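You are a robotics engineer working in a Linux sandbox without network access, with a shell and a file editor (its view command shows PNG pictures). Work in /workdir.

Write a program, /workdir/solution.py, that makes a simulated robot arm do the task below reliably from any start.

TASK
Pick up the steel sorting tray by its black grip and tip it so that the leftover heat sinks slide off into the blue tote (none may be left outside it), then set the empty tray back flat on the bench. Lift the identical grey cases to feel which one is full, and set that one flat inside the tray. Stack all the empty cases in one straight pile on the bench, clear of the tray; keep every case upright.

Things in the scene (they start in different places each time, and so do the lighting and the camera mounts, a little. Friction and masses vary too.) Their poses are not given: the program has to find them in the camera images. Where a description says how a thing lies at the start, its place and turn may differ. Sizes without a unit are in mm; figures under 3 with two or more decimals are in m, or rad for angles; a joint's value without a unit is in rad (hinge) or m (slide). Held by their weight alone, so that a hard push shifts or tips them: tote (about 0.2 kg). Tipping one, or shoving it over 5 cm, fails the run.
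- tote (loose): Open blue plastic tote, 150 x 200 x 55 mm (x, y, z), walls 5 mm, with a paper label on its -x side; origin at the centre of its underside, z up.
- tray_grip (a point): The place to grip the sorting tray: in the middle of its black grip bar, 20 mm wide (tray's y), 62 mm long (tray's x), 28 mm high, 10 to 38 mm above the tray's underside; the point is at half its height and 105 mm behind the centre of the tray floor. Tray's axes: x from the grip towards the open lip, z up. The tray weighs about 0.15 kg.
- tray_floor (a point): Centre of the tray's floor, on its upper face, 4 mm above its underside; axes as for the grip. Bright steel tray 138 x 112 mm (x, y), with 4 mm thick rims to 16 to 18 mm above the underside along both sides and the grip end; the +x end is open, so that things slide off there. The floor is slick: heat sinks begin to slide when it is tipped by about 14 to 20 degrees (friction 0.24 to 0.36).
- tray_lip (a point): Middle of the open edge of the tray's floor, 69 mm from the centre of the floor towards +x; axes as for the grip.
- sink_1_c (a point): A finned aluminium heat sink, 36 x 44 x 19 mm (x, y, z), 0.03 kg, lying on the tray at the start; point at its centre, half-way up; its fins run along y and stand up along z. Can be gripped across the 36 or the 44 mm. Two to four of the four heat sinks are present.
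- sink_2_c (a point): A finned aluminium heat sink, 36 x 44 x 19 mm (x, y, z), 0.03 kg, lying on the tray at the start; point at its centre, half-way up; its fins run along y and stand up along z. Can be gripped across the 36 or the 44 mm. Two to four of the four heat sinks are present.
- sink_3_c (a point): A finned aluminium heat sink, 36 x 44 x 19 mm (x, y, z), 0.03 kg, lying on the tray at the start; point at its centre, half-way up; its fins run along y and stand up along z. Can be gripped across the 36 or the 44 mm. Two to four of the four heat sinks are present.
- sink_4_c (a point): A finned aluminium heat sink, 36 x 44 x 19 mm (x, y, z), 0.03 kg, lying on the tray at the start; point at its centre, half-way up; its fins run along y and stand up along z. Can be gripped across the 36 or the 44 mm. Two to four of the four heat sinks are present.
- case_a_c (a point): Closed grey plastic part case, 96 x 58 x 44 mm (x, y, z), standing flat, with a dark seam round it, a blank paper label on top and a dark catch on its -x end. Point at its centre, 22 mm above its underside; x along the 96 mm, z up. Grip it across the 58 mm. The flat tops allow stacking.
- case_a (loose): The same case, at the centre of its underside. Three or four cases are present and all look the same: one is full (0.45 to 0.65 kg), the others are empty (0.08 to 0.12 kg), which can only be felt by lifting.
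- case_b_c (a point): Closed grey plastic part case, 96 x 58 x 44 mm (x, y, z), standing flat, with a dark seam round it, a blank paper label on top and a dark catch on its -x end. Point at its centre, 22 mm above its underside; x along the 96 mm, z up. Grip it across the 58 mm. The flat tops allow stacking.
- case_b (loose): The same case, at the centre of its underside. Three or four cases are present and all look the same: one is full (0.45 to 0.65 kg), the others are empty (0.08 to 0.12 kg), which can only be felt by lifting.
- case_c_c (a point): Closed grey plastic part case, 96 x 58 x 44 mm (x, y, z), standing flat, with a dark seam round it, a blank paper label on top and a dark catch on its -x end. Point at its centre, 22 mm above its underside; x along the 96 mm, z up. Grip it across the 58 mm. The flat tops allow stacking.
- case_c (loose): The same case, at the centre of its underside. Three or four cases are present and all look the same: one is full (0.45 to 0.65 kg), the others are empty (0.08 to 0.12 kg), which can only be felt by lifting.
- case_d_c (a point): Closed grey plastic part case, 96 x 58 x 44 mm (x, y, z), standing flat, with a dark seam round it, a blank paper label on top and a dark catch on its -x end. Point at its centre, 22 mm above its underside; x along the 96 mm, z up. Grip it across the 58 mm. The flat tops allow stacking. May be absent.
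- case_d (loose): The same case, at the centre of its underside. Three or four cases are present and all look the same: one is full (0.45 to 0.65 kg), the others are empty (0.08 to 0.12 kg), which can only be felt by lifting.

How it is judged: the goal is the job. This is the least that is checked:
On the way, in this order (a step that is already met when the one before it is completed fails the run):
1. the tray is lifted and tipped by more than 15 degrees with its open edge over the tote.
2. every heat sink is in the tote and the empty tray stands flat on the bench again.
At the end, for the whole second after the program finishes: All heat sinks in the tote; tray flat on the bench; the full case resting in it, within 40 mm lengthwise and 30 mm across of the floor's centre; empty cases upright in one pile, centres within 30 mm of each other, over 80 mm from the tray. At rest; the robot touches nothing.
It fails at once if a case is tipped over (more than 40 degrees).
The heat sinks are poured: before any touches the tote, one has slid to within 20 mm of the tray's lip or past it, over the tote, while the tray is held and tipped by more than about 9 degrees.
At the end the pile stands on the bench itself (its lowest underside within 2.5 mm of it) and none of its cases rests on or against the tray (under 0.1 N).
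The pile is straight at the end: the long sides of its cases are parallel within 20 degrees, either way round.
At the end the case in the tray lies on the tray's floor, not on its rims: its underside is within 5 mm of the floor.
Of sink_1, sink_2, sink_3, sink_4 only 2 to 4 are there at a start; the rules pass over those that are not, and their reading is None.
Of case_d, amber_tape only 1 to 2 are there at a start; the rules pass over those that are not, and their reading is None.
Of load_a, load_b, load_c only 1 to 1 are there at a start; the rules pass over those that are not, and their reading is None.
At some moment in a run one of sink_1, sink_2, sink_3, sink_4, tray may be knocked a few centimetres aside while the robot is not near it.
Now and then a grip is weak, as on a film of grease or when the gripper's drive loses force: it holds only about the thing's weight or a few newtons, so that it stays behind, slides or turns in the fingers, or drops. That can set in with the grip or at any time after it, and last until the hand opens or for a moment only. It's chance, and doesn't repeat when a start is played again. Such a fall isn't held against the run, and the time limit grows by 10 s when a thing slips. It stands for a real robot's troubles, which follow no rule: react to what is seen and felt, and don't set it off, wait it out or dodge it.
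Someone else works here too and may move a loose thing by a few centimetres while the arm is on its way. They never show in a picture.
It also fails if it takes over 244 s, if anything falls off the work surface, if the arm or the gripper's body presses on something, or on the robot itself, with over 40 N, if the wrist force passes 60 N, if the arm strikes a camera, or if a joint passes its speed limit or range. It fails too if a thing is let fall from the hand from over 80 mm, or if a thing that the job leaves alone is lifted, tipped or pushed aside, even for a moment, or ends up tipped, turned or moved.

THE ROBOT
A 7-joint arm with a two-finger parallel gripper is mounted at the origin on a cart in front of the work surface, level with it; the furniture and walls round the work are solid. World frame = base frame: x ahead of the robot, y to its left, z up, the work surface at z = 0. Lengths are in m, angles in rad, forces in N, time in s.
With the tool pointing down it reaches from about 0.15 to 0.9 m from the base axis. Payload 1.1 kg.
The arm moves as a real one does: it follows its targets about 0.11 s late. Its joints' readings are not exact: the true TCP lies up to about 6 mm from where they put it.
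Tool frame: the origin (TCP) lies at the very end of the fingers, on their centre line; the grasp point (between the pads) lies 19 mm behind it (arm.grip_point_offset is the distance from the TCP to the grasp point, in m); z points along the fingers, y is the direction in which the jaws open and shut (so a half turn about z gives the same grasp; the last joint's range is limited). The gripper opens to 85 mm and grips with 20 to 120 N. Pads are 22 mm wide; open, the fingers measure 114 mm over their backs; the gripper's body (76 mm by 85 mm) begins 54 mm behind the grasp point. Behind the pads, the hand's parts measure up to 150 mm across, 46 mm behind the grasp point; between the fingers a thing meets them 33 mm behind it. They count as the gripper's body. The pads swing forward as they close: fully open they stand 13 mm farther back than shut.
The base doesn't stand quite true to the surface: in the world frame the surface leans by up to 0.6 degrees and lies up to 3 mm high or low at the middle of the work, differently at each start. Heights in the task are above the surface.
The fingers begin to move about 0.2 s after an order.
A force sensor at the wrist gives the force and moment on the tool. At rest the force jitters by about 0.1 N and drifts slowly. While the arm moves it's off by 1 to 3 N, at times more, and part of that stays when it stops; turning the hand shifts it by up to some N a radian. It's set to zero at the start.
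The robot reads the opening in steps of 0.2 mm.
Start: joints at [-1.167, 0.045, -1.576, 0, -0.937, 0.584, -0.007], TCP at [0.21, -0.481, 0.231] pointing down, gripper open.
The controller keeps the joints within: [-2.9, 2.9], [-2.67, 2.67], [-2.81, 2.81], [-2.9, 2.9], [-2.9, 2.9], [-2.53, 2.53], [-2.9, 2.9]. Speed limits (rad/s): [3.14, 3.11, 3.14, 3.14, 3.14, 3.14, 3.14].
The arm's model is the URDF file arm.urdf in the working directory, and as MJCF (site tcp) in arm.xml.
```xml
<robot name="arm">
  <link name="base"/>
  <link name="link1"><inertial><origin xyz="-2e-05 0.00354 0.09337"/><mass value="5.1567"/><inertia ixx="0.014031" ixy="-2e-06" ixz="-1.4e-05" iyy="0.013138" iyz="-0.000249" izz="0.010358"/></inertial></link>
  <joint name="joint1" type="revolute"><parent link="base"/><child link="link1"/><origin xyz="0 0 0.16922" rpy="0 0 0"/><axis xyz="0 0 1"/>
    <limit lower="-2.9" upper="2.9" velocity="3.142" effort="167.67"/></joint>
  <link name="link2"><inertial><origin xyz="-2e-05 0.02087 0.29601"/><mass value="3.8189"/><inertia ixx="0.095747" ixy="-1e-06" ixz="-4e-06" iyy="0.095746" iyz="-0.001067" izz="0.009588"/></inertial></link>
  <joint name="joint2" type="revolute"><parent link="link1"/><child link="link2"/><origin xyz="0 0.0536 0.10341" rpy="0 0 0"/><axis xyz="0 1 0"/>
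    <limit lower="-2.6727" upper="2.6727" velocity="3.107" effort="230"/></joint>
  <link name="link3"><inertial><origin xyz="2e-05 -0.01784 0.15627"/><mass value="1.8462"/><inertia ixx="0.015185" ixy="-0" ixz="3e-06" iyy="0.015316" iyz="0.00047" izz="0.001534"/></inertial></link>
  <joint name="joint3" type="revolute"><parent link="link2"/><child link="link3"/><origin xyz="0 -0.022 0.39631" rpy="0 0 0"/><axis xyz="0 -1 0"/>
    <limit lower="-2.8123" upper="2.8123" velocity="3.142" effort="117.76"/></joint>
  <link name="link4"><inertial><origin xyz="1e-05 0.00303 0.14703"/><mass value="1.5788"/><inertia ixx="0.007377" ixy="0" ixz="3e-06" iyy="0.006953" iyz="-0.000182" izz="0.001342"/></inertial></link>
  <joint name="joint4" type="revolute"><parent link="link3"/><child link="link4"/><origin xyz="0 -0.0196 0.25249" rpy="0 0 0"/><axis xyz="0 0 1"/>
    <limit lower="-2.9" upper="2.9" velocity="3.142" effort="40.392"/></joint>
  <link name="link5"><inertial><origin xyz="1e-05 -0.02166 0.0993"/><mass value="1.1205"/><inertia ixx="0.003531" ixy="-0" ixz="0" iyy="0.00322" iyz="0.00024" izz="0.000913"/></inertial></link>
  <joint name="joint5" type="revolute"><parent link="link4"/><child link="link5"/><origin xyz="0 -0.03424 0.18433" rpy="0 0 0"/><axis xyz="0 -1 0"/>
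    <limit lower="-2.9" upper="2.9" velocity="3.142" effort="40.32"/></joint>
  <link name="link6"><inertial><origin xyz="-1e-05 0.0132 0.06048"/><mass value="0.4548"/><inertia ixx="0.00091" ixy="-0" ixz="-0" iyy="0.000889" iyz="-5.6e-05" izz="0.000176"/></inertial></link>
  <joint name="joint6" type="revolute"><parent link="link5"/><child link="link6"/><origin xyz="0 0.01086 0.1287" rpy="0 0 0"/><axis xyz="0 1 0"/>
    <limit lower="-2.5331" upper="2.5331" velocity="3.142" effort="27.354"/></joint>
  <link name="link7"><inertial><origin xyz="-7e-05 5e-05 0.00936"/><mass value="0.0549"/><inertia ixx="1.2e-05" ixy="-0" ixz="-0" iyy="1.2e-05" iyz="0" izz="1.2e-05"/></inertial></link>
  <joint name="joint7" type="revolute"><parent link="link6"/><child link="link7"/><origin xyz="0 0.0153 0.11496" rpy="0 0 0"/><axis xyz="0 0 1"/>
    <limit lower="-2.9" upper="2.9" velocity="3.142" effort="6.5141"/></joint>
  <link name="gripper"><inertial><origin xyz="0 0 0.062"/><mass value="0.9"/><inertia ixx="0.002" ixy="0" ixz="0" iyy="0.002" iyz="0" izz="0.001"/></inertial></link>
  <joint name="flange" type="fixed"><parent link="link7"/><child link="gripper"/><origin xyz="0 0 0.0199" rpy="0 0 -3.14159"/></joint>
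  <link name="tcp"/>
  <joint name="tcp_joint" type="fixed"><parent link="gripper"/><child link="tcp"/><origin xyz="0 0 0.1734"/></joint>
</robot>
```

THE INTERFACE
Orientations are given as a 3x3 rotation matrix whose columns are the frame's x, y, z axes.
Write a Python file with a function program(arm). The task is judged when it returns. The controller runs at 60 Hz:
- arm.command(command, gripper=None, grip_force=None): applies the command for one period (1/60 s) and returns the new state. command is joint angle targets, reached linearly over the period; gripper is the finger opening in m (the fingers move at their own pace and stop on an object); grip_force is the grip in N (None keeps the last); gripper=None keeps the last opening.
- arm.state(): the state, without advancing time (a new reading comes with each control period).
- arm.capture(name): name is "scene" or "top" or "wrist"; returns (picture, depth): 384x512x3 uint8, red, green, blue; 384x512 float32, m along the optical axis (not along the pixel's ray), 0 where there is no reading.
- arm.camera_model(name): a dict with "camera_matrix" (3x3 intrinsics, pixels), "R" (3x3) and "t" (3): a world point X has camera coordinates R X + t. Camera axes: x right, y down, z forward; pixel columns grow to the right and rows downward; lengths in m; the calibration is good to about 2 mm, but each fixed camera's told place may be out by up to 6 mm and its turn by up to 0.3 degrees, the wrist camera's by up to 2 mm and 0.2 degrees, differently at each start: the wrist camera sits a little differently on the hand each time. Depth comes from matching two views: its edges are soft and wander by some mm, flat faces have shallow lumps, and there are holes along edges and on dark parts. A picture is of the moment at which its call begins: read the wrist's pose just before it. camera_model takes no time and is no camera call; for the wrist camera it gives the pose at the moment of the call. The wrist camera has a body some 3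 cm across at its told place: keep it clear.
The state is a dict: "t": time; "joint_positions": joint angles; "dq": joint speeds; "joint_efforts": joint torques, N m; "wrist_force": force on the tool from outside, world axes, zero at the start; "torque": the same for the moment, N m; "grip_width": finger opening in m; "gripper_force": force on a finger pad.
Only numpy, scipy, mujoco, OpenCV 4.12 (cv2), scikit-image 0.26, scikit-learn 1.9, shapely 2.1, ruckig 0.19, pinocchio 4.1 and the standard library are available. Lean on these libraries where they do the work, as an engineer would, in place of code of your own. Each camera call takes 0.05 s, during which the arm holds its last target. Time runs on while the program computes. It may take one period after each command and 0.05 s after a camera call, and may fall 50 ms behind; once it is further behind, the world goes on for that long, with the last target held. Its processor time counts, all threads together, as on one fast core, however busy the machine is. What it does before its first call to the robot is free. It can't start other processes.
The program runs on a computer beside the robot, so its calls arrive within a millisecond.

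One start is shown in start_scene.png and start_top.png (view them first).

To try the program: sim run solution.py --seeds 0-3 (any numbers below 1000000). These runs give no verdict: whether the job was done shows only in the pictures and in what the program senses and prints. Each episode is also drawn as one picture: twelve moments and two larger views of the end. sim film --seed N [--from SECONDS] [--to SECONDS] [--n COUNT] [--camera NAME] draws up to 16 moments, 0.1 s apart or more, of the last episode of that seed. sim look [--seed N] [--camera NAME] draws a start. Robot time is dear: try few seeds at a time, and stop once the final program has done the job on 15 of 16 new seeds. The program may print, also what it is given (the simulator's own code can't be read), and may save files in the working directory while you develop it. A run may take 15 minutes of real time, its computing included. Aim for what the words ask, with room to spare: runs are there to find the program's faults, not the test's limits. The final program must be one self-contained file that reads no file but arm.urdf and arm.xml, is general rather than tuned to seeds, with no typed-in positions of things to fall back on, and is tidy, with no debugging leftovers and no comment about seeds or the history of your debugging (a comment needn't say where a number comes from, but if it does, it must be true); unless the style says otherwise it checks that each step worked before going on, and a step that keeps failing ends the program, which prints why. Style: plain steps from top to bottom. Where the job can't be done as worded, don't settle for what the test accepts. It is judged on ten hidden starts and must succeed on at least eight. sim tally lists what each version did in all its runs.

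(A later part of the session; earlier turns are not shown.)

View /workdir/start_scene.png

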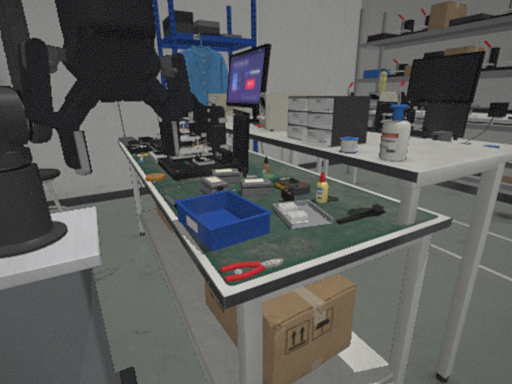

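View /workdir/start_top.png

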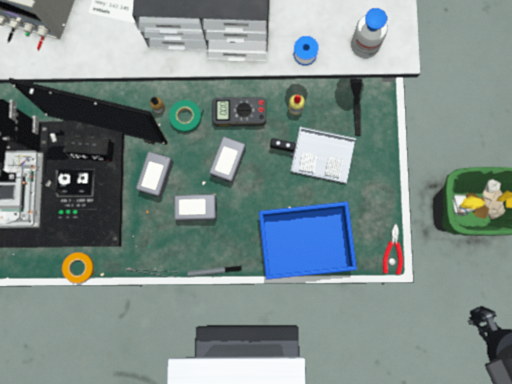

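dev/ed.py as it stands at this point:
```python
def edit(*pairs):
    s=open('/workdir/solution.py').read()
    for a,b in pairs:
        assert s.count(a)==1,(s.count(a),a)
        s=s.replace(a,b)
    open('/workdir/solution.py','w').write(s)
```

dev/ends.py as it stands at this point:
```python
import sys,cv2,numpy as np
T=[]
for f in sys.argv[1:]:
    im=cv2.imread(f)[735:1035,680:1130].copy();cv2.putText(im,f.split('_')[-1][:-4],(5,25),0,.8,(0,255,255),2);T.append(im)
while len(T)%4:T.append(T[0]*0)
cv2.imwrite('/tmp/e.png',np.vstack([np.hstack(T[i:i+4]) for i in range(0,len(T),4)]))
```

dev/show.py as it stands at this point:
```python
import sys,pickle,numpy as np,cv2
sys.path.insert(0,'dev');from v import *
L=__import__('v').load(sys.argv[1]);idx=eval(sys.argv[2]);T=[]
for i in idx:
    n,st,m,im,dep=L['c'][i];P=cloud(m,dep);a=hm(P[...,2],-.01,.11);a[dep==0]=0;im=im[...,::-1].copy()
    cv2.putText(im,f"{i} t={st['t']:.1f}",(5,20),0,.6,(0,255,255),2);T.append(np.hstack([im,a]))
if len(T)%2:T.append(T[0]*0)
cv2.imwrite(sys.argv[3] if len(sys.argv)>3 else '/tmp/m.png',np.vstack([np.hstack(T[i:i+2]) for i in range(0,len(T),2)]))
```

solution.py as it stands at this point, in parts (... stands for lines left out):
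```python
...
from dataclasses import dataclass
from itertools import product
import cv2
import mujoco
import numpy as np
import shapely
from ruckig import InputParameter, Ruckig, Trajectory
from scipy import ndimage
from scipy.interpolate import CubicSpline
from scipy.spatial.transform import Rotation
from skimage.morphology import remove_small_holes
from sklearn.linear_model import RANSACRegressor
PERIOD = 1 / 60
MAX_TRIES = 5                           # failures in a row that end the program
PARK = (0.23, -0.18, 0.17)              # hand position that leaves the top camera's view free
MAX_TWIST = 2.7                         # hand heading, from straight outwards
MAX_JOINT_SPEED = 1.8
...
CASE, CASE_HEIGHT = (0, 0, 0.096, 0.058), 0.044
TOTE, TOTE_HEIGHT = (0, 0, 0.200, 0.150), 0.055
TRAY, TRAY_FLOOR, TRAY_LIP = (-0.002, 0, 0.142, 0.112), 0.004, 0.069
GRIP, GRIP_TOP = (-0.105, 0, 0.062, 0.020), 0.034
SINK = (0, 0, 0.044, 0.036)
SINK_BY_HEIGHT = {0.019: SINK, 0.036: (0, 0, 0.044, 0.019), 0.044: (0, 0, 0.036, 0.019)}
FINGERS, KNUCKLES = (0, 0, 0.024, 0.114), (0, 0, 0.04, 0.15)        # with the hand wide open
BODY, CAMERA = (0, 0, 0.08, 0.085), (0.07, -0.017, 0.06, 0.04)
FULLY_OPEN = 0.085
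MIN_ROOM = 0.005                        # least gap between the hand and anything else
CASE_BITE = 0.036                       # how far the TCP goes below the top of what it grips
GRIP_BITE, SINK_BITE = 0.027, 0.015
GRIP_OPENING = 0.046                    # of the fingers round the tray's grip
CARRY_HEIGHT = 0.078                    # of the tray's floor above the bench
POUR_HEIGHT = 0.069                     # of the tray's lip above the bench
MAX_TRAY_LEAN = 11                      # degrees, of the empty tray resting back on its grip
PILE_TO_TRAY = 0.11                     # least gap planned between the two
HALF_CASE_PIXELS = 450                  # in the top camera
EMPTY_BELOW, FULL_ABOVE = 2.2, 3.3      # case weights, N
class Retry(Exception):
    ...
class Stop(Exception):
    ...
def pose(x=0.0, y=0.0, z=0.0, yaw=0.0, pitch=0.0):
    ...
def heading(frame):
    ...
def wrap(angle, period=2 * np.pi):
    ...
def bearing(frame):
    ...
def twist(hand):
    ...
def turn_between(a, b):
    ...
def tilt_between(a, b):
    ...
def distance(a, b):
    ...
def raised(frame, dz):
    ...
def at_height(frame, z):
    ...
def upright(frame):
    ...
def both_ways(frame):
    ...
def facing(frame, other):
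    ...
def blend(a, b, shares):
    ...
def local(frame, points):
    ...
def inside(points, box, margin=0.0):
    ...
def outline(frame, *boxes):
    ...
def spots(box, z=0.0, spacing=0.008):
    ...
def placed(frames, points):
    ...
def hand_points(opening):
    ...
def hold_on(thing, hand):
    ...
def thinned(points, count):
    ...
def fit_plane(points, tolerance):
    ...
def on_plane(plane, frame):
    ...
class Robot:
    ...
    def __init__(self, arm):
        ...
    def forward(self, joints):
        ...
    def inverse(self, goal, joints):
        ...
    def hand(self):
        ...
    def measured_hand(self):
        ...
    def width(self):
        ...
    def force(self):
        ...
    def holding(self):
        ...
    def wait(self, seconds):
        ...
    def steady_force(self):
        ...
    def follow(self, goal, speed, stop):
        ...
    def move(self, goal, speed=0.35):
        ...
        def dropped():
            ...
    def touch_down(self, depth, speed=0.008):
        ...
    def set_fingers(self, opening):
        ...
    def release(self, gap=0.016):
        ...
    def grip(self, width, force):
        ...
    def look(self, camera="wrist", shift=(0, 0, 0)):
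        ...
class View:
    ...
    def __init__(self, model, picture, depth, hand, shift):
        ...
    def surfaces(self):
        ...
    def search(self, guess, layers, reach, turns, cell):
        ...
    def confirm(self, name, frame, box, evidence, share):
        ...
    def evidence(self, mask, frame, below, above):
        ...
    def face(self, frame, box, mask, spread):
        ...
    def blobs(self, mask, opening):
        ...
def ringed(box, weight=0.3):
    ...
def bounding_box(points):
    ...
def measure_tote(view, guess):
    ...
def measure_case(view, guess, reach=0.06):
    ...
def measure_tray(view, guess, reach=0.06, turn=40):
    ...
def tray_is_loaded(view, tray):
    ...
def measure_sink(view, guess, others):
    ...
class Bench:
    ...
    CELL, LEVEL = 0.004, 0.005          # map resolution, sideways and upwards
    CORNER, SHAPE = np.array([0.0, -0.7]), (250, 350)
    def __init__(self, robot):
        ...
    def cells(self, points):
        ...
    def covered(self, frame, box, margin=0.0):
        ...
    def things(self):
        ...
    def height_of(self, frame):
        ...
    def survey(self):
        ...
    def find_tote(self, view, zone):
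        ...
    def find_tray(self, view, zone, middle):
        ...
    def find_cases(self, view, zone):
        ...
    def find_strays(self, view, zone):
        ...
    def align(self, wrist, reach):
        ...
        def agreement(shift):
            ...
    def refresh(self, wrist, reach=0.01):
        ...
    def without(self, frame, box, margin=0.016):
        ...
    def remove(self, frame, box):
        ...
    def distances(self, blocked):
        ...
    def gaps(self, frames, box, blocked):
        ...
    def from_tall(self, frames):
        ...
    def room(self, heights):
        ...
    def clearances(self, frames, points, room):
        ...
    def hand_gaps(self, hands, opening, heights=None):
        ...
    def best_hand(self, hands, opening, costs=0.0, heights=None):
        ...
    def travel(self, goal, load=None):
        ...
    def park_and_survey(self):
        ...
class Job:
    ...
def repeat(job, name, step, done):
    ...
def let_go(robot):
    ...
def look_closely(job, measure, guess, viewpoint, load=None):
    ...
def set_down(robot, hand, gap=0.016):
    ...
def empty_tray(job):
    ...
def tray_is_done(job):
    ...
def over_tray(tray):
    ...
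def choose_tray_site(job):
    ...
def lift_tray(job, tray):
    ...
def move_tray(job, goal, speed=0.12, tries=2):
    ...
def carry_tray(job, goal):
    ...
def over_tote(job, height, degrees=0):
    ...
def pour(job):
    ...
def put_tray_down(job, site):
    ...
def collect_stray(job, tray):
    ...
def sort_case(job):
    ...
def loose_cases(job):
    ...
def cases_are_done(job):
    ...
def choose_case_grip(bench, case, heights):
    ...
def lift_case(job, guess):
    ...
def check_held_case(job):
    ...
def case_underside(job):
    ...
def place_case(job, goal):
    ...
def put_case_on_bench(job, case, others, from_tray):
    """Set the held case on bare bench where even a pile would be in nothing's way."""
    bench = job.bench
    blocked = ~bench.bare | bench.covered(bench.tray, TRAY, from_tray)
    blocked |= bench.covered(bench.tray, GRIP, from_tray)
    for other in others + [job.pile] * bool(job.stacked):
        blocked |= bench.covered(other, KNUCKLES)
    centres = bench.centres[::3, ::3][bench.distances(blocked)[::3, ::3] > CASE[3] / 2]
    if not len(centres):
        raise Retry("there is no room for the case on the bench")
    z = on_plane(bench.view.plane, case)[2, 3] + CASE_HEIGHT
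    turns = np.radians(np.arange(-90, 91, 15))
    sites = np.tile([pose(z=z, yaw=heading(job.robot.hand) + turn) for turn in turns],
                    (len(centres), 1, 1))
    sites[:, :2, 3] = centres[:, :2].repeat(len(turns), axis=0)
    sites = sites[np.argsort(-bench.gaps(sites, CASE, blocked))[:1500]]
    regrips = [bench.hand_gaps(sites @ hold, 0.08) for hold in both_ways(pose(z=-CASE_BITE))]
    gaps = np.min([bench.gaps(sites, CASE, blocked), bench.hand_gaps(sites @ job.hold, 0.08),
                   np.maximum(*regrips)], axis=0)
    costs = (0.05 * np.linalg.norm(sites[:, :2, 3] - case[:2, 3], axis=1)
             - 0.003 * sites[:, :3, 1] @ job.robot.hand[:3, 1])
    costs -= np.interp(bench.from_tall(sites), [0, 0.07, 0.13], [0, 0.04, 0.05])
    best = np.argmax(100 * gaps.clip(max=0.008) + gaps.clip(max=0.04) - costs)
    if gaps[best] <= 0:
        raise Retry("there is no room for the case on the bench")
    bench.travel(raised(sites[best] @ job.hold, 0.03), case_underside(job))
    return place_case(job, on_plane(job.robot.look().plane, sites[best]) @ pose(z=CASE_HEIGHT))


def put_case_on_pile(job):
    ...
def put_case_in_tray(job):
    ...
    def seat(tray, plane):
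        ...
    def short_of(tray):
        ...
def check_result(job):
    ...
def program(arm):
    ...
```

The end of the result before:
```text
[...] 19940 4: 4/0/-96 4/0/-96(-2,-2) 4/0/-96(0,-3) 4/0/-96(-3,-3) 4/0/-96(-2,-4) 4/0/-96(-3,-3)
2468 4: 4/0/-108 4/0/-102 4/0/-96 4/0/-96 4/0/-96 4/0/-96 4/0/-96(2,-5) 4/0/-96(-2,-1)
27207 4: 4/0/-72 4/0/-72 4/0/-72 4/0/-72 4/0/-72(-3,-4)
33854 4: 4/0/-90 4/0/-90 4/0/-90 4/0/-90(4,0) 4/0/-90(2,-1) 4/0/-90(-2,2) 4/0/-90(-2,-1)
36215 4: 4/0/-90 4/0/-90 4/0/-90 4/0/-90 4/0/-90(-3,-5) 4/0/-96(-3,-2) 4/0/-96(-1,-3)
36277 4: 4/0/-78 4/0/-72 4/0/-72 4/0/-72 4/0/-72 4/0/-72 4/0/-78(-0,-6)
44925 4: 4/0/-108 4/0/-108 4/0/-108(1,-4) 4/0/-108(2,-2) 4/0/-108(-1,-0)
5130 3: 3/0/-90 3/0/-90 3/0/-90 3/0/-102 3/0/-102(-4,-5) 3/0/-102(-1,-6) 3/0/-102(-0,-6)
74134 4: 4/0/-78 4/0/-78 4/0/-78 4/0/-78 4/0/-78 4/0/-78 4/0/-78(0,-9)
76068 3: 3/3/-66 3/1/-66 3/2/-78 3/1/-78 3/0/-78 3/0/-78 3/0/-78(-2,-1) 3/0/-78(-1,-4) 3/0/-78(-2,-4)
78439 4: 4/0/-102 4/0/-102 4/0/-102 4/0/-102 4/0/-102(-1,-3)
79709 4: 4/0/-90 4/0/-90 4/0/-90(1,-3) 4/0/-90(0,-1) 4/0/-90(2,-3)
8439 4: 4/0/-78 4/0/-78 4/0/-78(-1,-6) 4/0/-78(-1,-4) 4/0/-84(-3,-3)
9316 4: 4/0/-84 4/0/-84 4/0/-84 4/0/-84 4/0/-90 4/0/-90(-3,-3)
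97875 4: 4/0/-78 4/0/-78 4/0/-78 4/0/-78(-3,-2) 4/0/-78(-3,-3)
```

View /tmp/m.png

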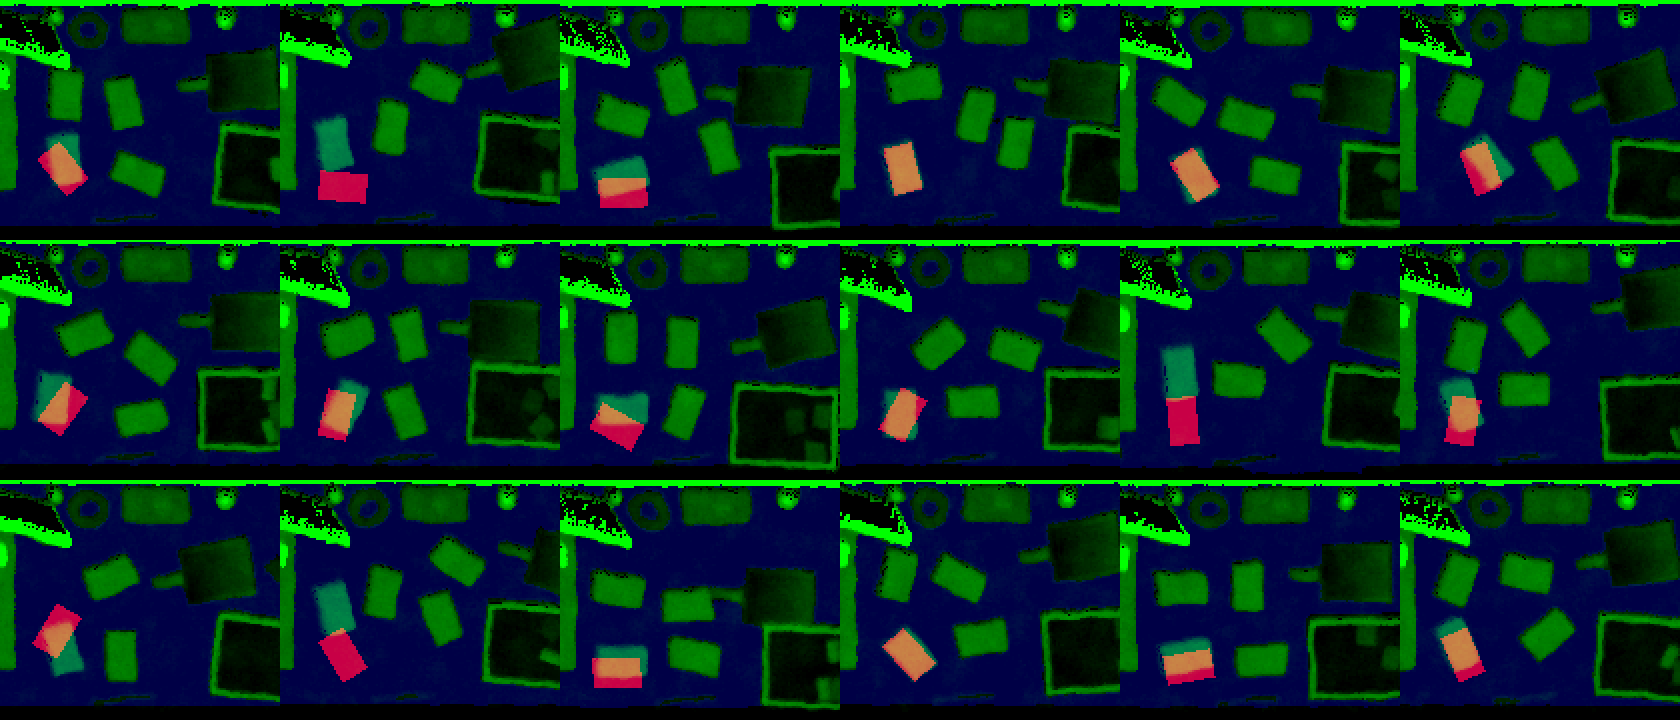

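```bash
cd /workdir/dev; python3 - <<'E'
from ed import edit
edit(("""    blocked = ~bench.bare | bench.covered(bench.tray, TRAY, from_tray)
    blocked |= bench.covered(bench.tray, GRIP, from_tray)
""","""    blocked = ~bench.bare | (bench.distances(~bench.zone) < 0.015)
    for box in (TRAY, GRIP):
        blocked |= bench.covered(bench.tray, box, from_tray)
"""))
E
cd ..; sim run solution.py --seeds 200-207; python3 dev/ends.py pics/film_*_20[0-7].png
```

View /tmp/e.png

```text
seed 200: ran (96.72 s, 3.71 s of it while the program computed)
  peaks (forces smoothed over 0.04 s; joint_speed as a share of its limit): {'wrist_N': 17.73, 'joint_speed': 0.5}
  printed:
    the empty tray is back on the bench, leaning 9.0 degrees
    the case weighs 1.2 N
    the case weighs 1.0 N
    the case weighs 6.1 N
    done: 2 empty cases are stacked 209 mm from the tray
seed 201: ran (122.17 s, 4.27 s of it while the program computed)
  peaks (forces smoothed over 0.04 s; joint_speed as a share of its limit): {'wrist_N': 18.83, 'joint_speed': 0.52}; upsets: ['sink_3 knocked at 19.2 s']
  printed:
    the empty tray is back on the bench, leaning 9.2 degrees
    the case weighs 1.0 N
    the case weighs 1.3 N
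    the case weighs 1.1 N
    the case weighs 5.4 N
    done: 3 empty cases are stacked 276 mm from the tray
seed 202: ran (155.01 s, 6.52 s of it while the program computed)
  peaks (forces smoothed over 0.04 s; joint_speed as a share of its limit): {'wrist_N': 17.79, 'joint_speed': 0.51}; upsets: ['sink_1 knocked at 31.0 s']
  printed:
    emptying the tray: the grip is weak
    the empty tray is back on the bench, leaning 9.2 degrees
    the case weighs 5.1 N
    sorting the cases: the grip is weak
    the case weighs 1.1 N
    sorting the cases: the grip is weak
    the case weighs 1.0 N
    the case weighs 1.0 N
    done: 3 empty cases are stacked 164 mm from the tray
seed 203: ran (116.17 s, 4.74 s of it while the program computed)
  peaks (forces smoothed over 0.04 s; joint_speed as a share of its limit): {'wrist_N': 18.76, 'joint_speed': 0.45}; upsets: ['tote was moved 23 mm at 2.0 s', 'tray knocked at 35.9 s']
  printed:
    the empty tray is back on the bench, leaning 9.1 degrees
    the case weighs 1.3 N
    the case weighs 5.2 N
    the case weighs 1.0 N
    the case weighs 1.0 N
    done: 3 empty cases are stacked 186 mm from the tray
seed 204: ran (127.57 s, 5.15 s of it while the program computed)
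  peaks (forces smoothed over 0.04 s; joint_speed as a share of its limit): {'wrist_N': 17.38, 'joint_speed': 0.54}; upsets: ['sink_1 knocked at 29.8 s']
  printed:
    emptying the tray: the grip is weak
    the empty tray is back on the bench, leaning 9.1 degrees
    the case weighs 5.3 N
    the case weighs 1.1 N
    the case weighs 1.1 N
    the case weighs 1.1 N
    done: 3 empty cases are stacked 168 mm from the tray
seed 205: ran (150.93 s, 6.32 s of it while the program computed)
  peaks (forces smoothed over 0.04 s; joint_speed as a share of its limit): {'wrist_N': 19.5, 'joint_speed': 0.56}; upsets: ['tote was moved 21 mm at 1.8 s', 'sink_1 knocked at 18.9 s']
  printed:
    the empty tray is back on the bench, leaning 9.0 degrees
    the case weighs 1.2 N
    the case weighs 1.0 N
    the case weighs 1.2 N
    the case weighs 4.9 N
    sorting the cases: the grip is weak
    the case weighs 1.2 N
    done: 3 empty cases are stacked 196 mm from the tray
seed 206: ran (96.37 s, 3.79 s of it while the program computed)
  peaks (forces smoothed over 0.04 s; joint_speed as a share of its limit): {'wrist_N': 19.41, 'joint_speed': 0.51}; upsets: ['tote was moved 22 mm at 1.9 s', 'sink_3 knocked at 53.4 s']
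  printed:
    the empty tray is back on the bench, leaning 9.1 degrees
    the case weighs 5.1 N
    the case weighs 1.1 N
    the case weighs 1.1 N
    done: 2 empty cases are stacked 190 mm from the tray
seed 207: ran (124.91 s, 4.72 s of it while the program computed)
  peaks (forces smoothed over 0.04 s; joint_speed as a share of its limit): {'wrist_N': 19.44, 'joint_speed': 0.5}; upsets: ['tote was moved 16 mm at 1.5 s', 'sink_4 knocked at 40.0 s']
  printed:
    the empty tray is back on the bench, leaning 9.1 degrees
    the case weighs 1.0 N
    the case weighs 1.1 N
    the case weighs 1.2 N
    the case weighs 6.0 N
    done: 2 empty cases are stacked 186 mm from the tray
seed 200 drawn, picture: /workdir/pics/film_40_200.png
seed 201 drawn, picture: /workdir/pics/film_40_201.png
seed 202 drawn, picture: /workdir/pics/film_40_202.png
seed 203 drawn, picture: /workdir/pics/film_40_203.png
seed 204 drawn, picture: /workdir/pics/film_40_204.png
seed 205 drawn, picture: /workdir/pics/film_40_205.png
seed 206 drawn, picture: /workdir/pics/film_40_206.png
seed 207 drawn, picture: /workdir/pics/film_40_207.png
8 run
```

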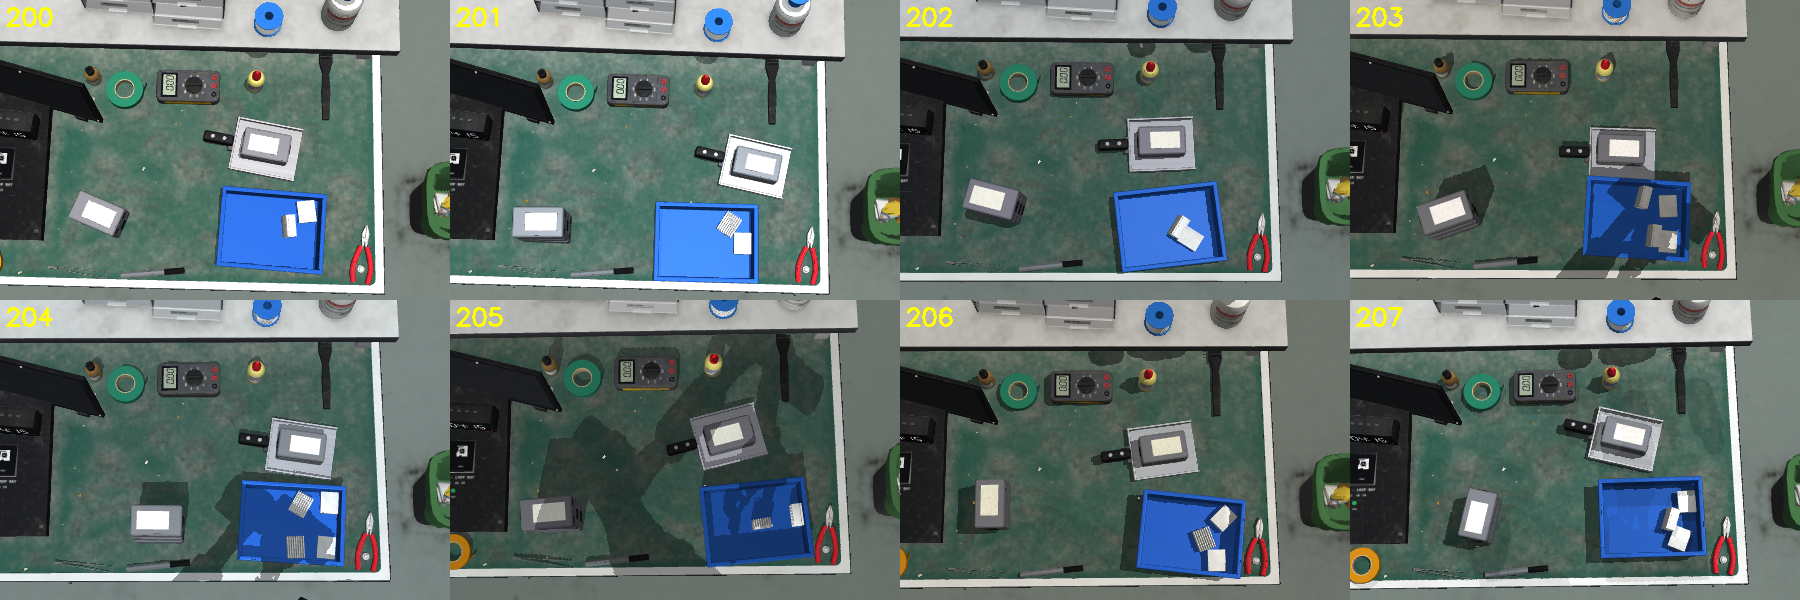

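```bash
cd /workdir; sim run solution.py --seeds 208-215; python3 dev/ends.py pics/film_*_20[89].png pics/film_*_21[0-5].png
```

View /tmp/e.png

```text
seed 208: ran (152.36 s, 6.29 s of it while the program computed)
  peaks (forces smoothed over 0.04 s; joint_speed as a share of its limit): {'wrist_N': 17.61, 'joint_speed': 0.56}; upsets: ['sink_1 knocked at 27.2 s']
  printed:
    the empty tray is back on the bench, leaning 9.1 degrees
    the case weighs 1.1 N
    sorting the cases: the grip is weak
    the case weighs 1.2 N
    the case weighs 1.1 N
    the case weighs 4.9 N
    the case weighs 1.2 N
    done: 3 empty cases are stacked 188 mm from the tray
seed 209: ran (183.35 s, 7.72 s of it while the program computed)
  peaks (forces smoothed over 0.04 s; joint_speed as a share of its limit): {'wrist_N': 17.73, 'joint_speed': 0.54}
  printed:
    emptying the tray: the grip is weak
    the empty tray is back on the bench, leaning 9.1 degrees
    sorting the cases: the grip is weak
    the case weighs 1.2 N
    sorting the cases: the grip is weak
    the case weighs 1.2 N
    the case weighs 1.3 N
    the case weighs 1.1 N
    the case weighs 6.0 N
    done: 3 empty cases are stacked 217 mm from the tray
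seed 210: ran (174.98 s, 7.67 s of it while the program computed)
  peaks (forces smoothed over 0.04 s; joint_speed as a share of its limit): {'wrist_N': 17.18, 'joint_speed': 0.52}; upsets: ['tote was moved 23 mm at 1.9 s', 'sink_2 knocked at 36.8 s']
  printed:
    emptying the tray: the grip is weak
    emptying the tray: the grip is weak
    emptying the tray: the grip is weak
    the empty tray is back on the bench, leaning 9.1 degrees
    the case weighs 1.1 N
    the case weighs 1.0 N
    the case weighs 1.1 N
    the case weighs 6.5 N
    the case weighs 1.3 N
    done: 3 empty cases are stacked 212 mm from the tray
seed 211: ran (171.53 s, 9.25 s of it while the program computed)
  peaks (forces smoothed over 0.04 s; joint_speed as a share of its limit): {'wrist_N': 18.43, 'joint_speed': 0.42}; upsets: ['tote was moved 22 mm at 1.8 s', 'tray knocked at 35.0 s']
  printed:
    the empty tray is back on the bench, leaning 9.1 degrees
    the case weighs 6.1 N
    sorting the cases: there is no room for the hand round the case
    the case weighs 0.9 N
    sorting the cases: there is no room for the hand round the case
    sorting the cases: there is no room for the hand round the case
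    the case weighs 0.9 N
    sorting the cases: there is no room for the hand round the case
    sorting the cases: there is no room for the hand round the case
    sorting the cases: there is no room for the hand round the case
    sorting the cases: there is no room for the hand round the case
    sorting the cases: there is no room for the hand round the case
    stopped: sorting the cases failed 5 times in a row: there is no room for the hand round the case
seed 212: ran (97.49 s, 3.67 s of it while the program computed)
  peaks (forces smoothed over 0.04 s; joint_speed as a share of its limit): {'wrist_N': 19.08, 'joint_speed': 0.48}
  printed:
    the empty tray is back on the bench, leaning 9.1 degrees
    the case weighs 1.2 N
    the case weighs 6.0 N
    the case weighs 1.2 N
    done: 2 empty cases are stacked 212 mm from the tray
seed 213: ran (171.12 s, 6.92 s of it while the program computed)
  peaks (forces smoothed over 0.04 s; joint_speed as a share of its limit): {'wrist_N': 18.93, 'joint_speed': 0.5}
  printed:
    the empty tray is back on the bench, leaning 9.1 degrees
    the case weighs 1.0 N
    the case weighs 6.3 N
    sorting the cases: the grip is weak
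    sorting the cases: the grip is weak
    the case weighs 1.1 N
    the case weighs 6.3 N
    the case weighs 1.0 N
    done: 3 empty cases are stacked 244 mm from the tray
seed 214: ran (163.86 s, 7.11 s of it while the program computed)
  peaks (forces smoothed over 0.04 s; joint_speed as a share of its limit): {'wrist_N': 19.77, 'joint_speed': 0.35}; upsets: ['tote was moved 24 mm at 1.7 s', 'tray knocked at 37.6 s']
  printed:
    the empty tray is back on the bench, leaning 9.1 degrees
    the case weighs 1.1 N
    sorting the cases: the grip is weak
    sorting the cases: the grip is weak
    the case weighs 1.3 N
    the case weighs 5.8 N
    the case weighs 1.3 N
    the case weighs 1.2 N
    done: 3 empty cases are stacked 273 mm from the tray
seed 215: ran (131.79 s, 5.04 s of it while the program computed)
  peaks (forces smoothed over 0.04 s; joint_speed as a share of its limit): {'wrist_N': 17.65, 'joint_speed': 0.49}; upsets: ['tote was moved 25 mm at 1.7 s', 'sink_1 knocked at 48.1 s']
  printed:
    the empty tray is back on the bench, leaning 9.1 degrees
    the case weighs 1.2 N
    the case weighs 0.8 N
    sorting the cases: the grip is weak
    the case weighs 1.1 N
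    the case weighs 6.0 N
    done: 3 empty cases are stacked 254 mm from the tray
seed 208 drawn, picture: /workdir/pics/film_48_208.png
seed 209 drawn, picture: /workdir/pics/film_48_209.png
seed 210 drawn, picture: /workdir/pics/film_48_210.png
seed 211 drawn, picture: /workdir/pics/film_48_211.png
seed 212 drawn, picture: /workdir/pics/film_48_212.png
seed 213 drawn, picture: /workdir/pics/film_48_213.png
seed 214 drawn, picture: /workdir/pics/film_48_214.png
seed 215 drawn, picture: /workdir/pics/film_48_215.png
8 run
```

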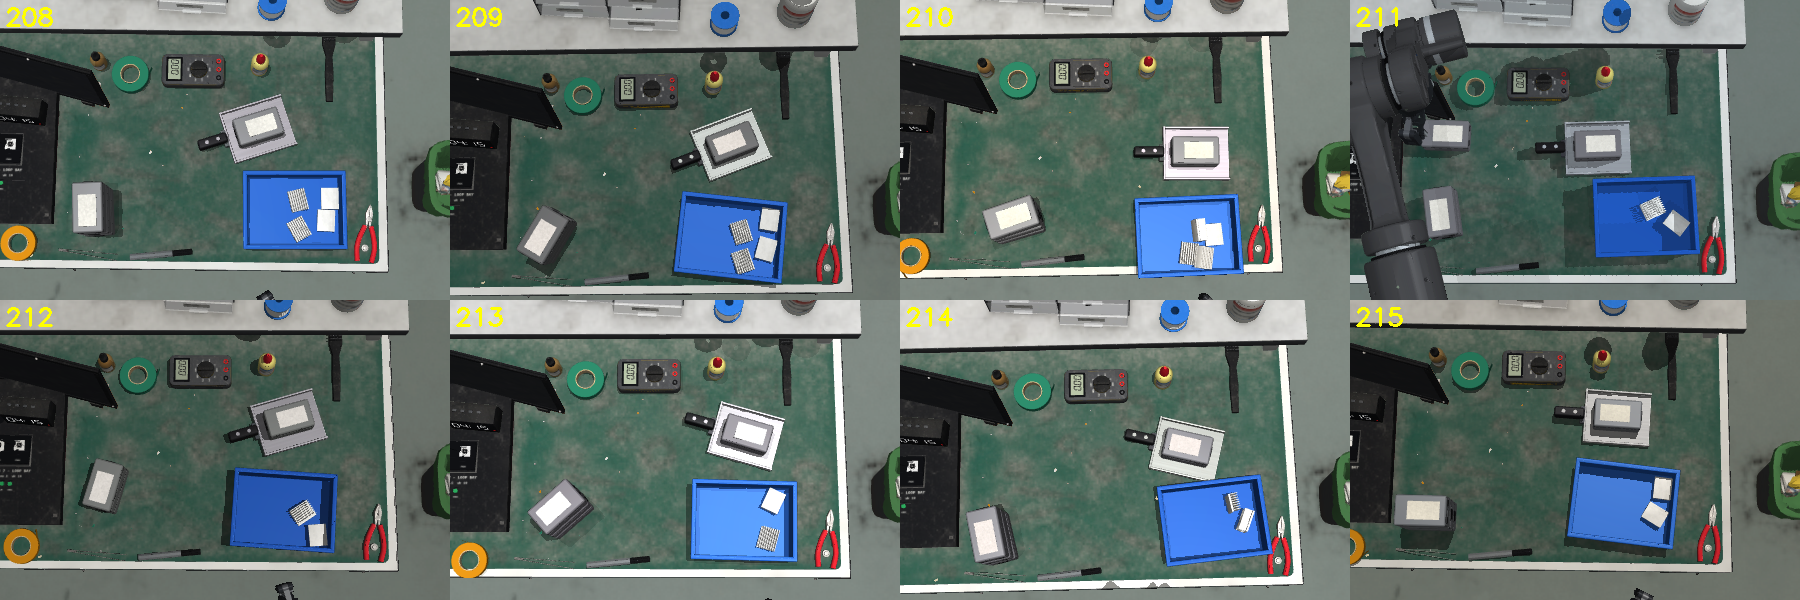

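```bash
cd /workdir; sim tally | tail -12; python3 -m pyflakes solution.py; grep -niE "seed|debug|pickle|open\(|dev/" solution.py; grep -n "^import\|^from\|\.xml" solution.py; rm -rf dev/*.pkl* __pycache__ dev/__pycache__; tail -14 solution.py
```

```text
version 4, dev/run.py: 4 runs, on seeds 2-5; peak wrist force 28 N, highest fall 32 mm, largest shift of a thing to be left alone 450 mm
version 5, dev/run.py: 4 runs, on seeds 2,6-8; peak wrist force 22 N, highest fall 34 mm, largest shift of a thing to be left alone 435 mm
version 6, dev/run.py: 4 runs, on seeds 9-12; peak wrist force 21 N, highest fall 36 mm, largest shift of a thing to be left alone 441 mm
version 7, dev/run_13.py: 1 runs, on seeds 13; peak wrist force 18 N, highest fall 44 mm, largest shift of a thing to be left alone 397 mm
version 8, dev/run_14.py: 1 runs, on seeds 14; peak wrist force 19 N, highest fall 36 mm, largest shift of a thing to be left alone 453 mm
version 9, dev/run_15.py: 1 runs, on seeds 15; peak wrist force 18 N, highest fall 652 mm, largest shift of a thing to be left alone 300 mm
version 10, dev/run_15.py: 1 runs, on seeds 15; peak wrist force 19 N, highest fall 26 mm, largest shift of a thing to be left alone 301 mm
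version 11, dev/run_s.py: 1 runs, on seeds 0; peak wrist force 21 N, highest fall 33 mm, largest shift of a thing to be left alone 442 mm
version 12, solution.py: 8 runs, on seeds 100-107; peak wrist force 21 N, highest fall 33 mm, largest shift of a thing to be left alone 454 mm
version 13, dev/run.py: 2 runs, on seeds 103,106; peak wrist force 19 N, highest fall 32 mm, largest shift of a thing to be left alone 316 mm
version 14, dev/run_s.py: 1 runs, on seeds 100; peak wrist force 21 N, highest fall 29 mm, largest shift of a thing to be left alone 0 mm
version 15, solution.py as it stands: 16 runs, on seeds 200-215; peak wrist force 20 N, highest fall 32 mm, largest shift of a thing to be left alone 433 mm
12:from dataclasses import dataclass
13:from itertools import product
15:import cv2
16:import mujoco
17:import numpy as np
18:import shapely
19:from ruckig import InputParameter, Ruckig, Trajectory
20:from scipy import ndimage
21:from scipy.interpolate import CubicSpline
22:from scipy.spatial.transform import Rotation
23:from skimage.morphology import remove_small_holes
24:from sklearn.linear_model import RANSACRegressor
211:        self.model = mujoco.MjModel.from_xml_path("arm.xml")


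def program(arm):
    cv2.setNumThreads(1)
    robot = Robot(arm)
    try:
        bench = Bench(robot)
        job = Job(robot, bench, len(bench.cases))
        repeat(job, "emptying the tray", empty_tray, tray_is_done)
        repeat(job, "sorting the cases", sort_case, cases_are_done)
        check_result(job)
    except (Retry, Stop) as reason:
        print(f"stopped: {reason}")
    robot.wait(0.3)
```

```bash
cd /workdir; sim tally | head -5; cat > dev/chk.py <<'E'
import subprocess,glob,cv2,numpy as np
T=[]
for s,f in [(s,sorted(glob.glob(f'pics/film_*_{s}.png'))[-1]) for s in range(200,216)]+[(0,'pics/film_21_0.png'),(13,'pics/film_17_13.png'),(14,'pics/film_18_14.png'),(15,'pics/film_20_15.png')]:
    p=subprocess.run(f'sim look --seed {s} --camera top',shell=True,capture_output=True,text=True).stdout.split()[-1]
    a=cv2.imread(p);b=cv2.resize(cv2.imread(f)[675:,600:],(512,384),interpolation=cv2.INTER_AREA)
    a,b=[cv2.cvtColor(x,cv2.COLOR_BGR2GRAY) for x in(a,b)]
    if s<100:
        def labels(x):
            n,l,st,c=cv2.connectedComponentsWithStats(cv2.morphologyEx(np.uint8(x>.88*x[110:260,120:380].max()),cv2.MORPH_OPEN,np.ones((7,7))))
            return [c[i] for i in range(1,n) if 200<st[i,4]<4000 and 120<c[i][0]<380 and 120<c[i][1]<260]
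        e=min([c for c in labels(b) if c[0]>260],key=lambda c:c[1])
        print(s,'start cases -> tray, mm:',[round(np.linalg.norm(c-e)*1300/568.7) for c in labels(a) if c[0]<265])
    o=np.dstack([b,b,a])[0:300,0:440].copy();cv2.putText(o,str(s),(5,25),0,.8,(0,255,255),2);T.append(o)
cv2.imwrite('/tmp/m.png',np.vstack([np.hstack(T[i:i+4]) for i in range(0,16,4)]))
E
python3 dev/chk.py
```

View /tmp/m.png

```text
versions 1-3: 4 runs
version 4, dev/run.py: 4 runs, on seeds 2-5; peak wrist force 28 N, highest fall 32 mm, largest shift of a thing to be left alone 450 mm
version 5, dev/run.py: 4 runs, on seeds 2,6-8; peak wrist force 22 N, highest fall 34 mm, largest shift of a thing to be left alone 435 mm
version 6, dev/run.py: 4 runs, on seeds 9-12; peak wrist force 21 N, highest fall 36 mm, largest shift of a thing to be left alone 441 mm
version 7, dev/run_13.py: 1 runs, on seeds 13; peak wrist force 18 N, highest fall 44 mm, largest shift of a thing to be left alone 397 mm
0 start cases -> tray, mm: [248, 374, 287]
13 start cases -> tray, mm: [424, 293, 371, 218]
14 start cases -> tray, mm: [186, 400, 300]
15 start cases -> tray, mm: [254, 370, 299, 427]
```

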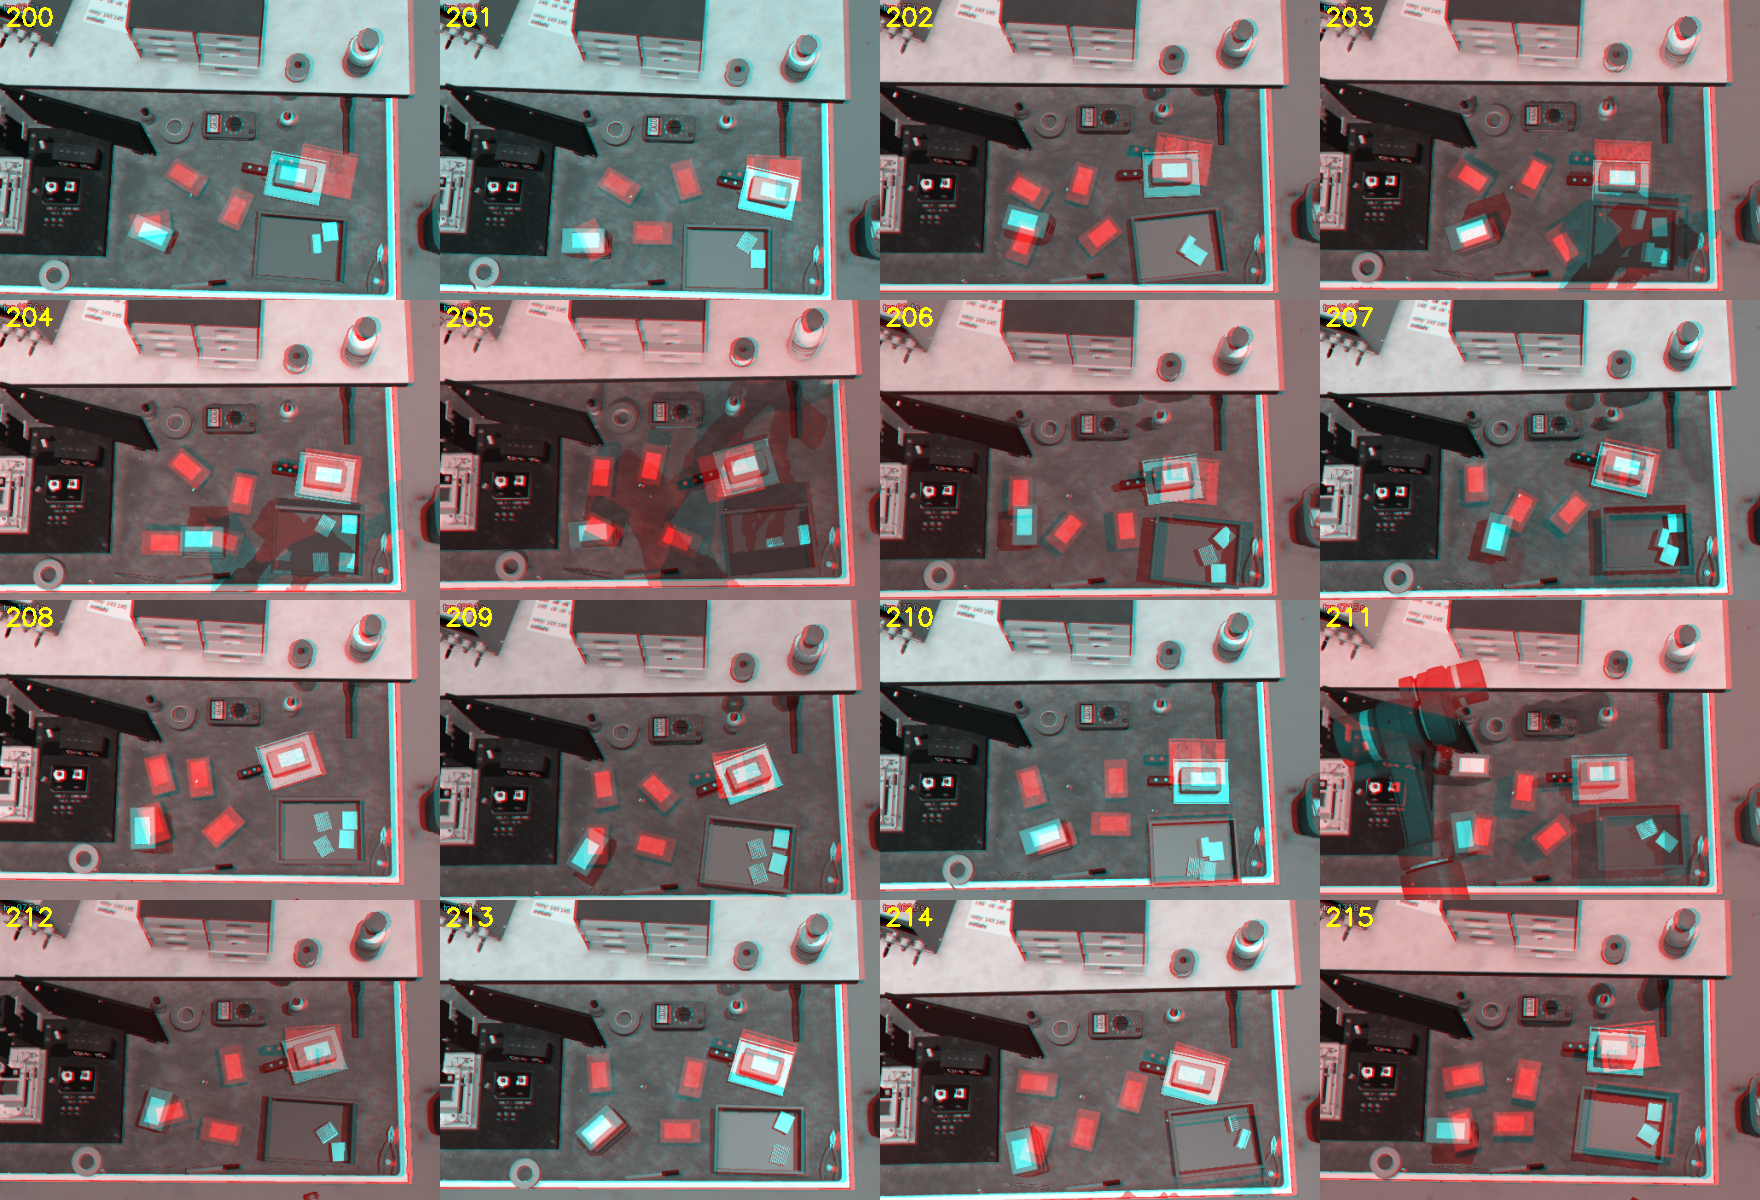

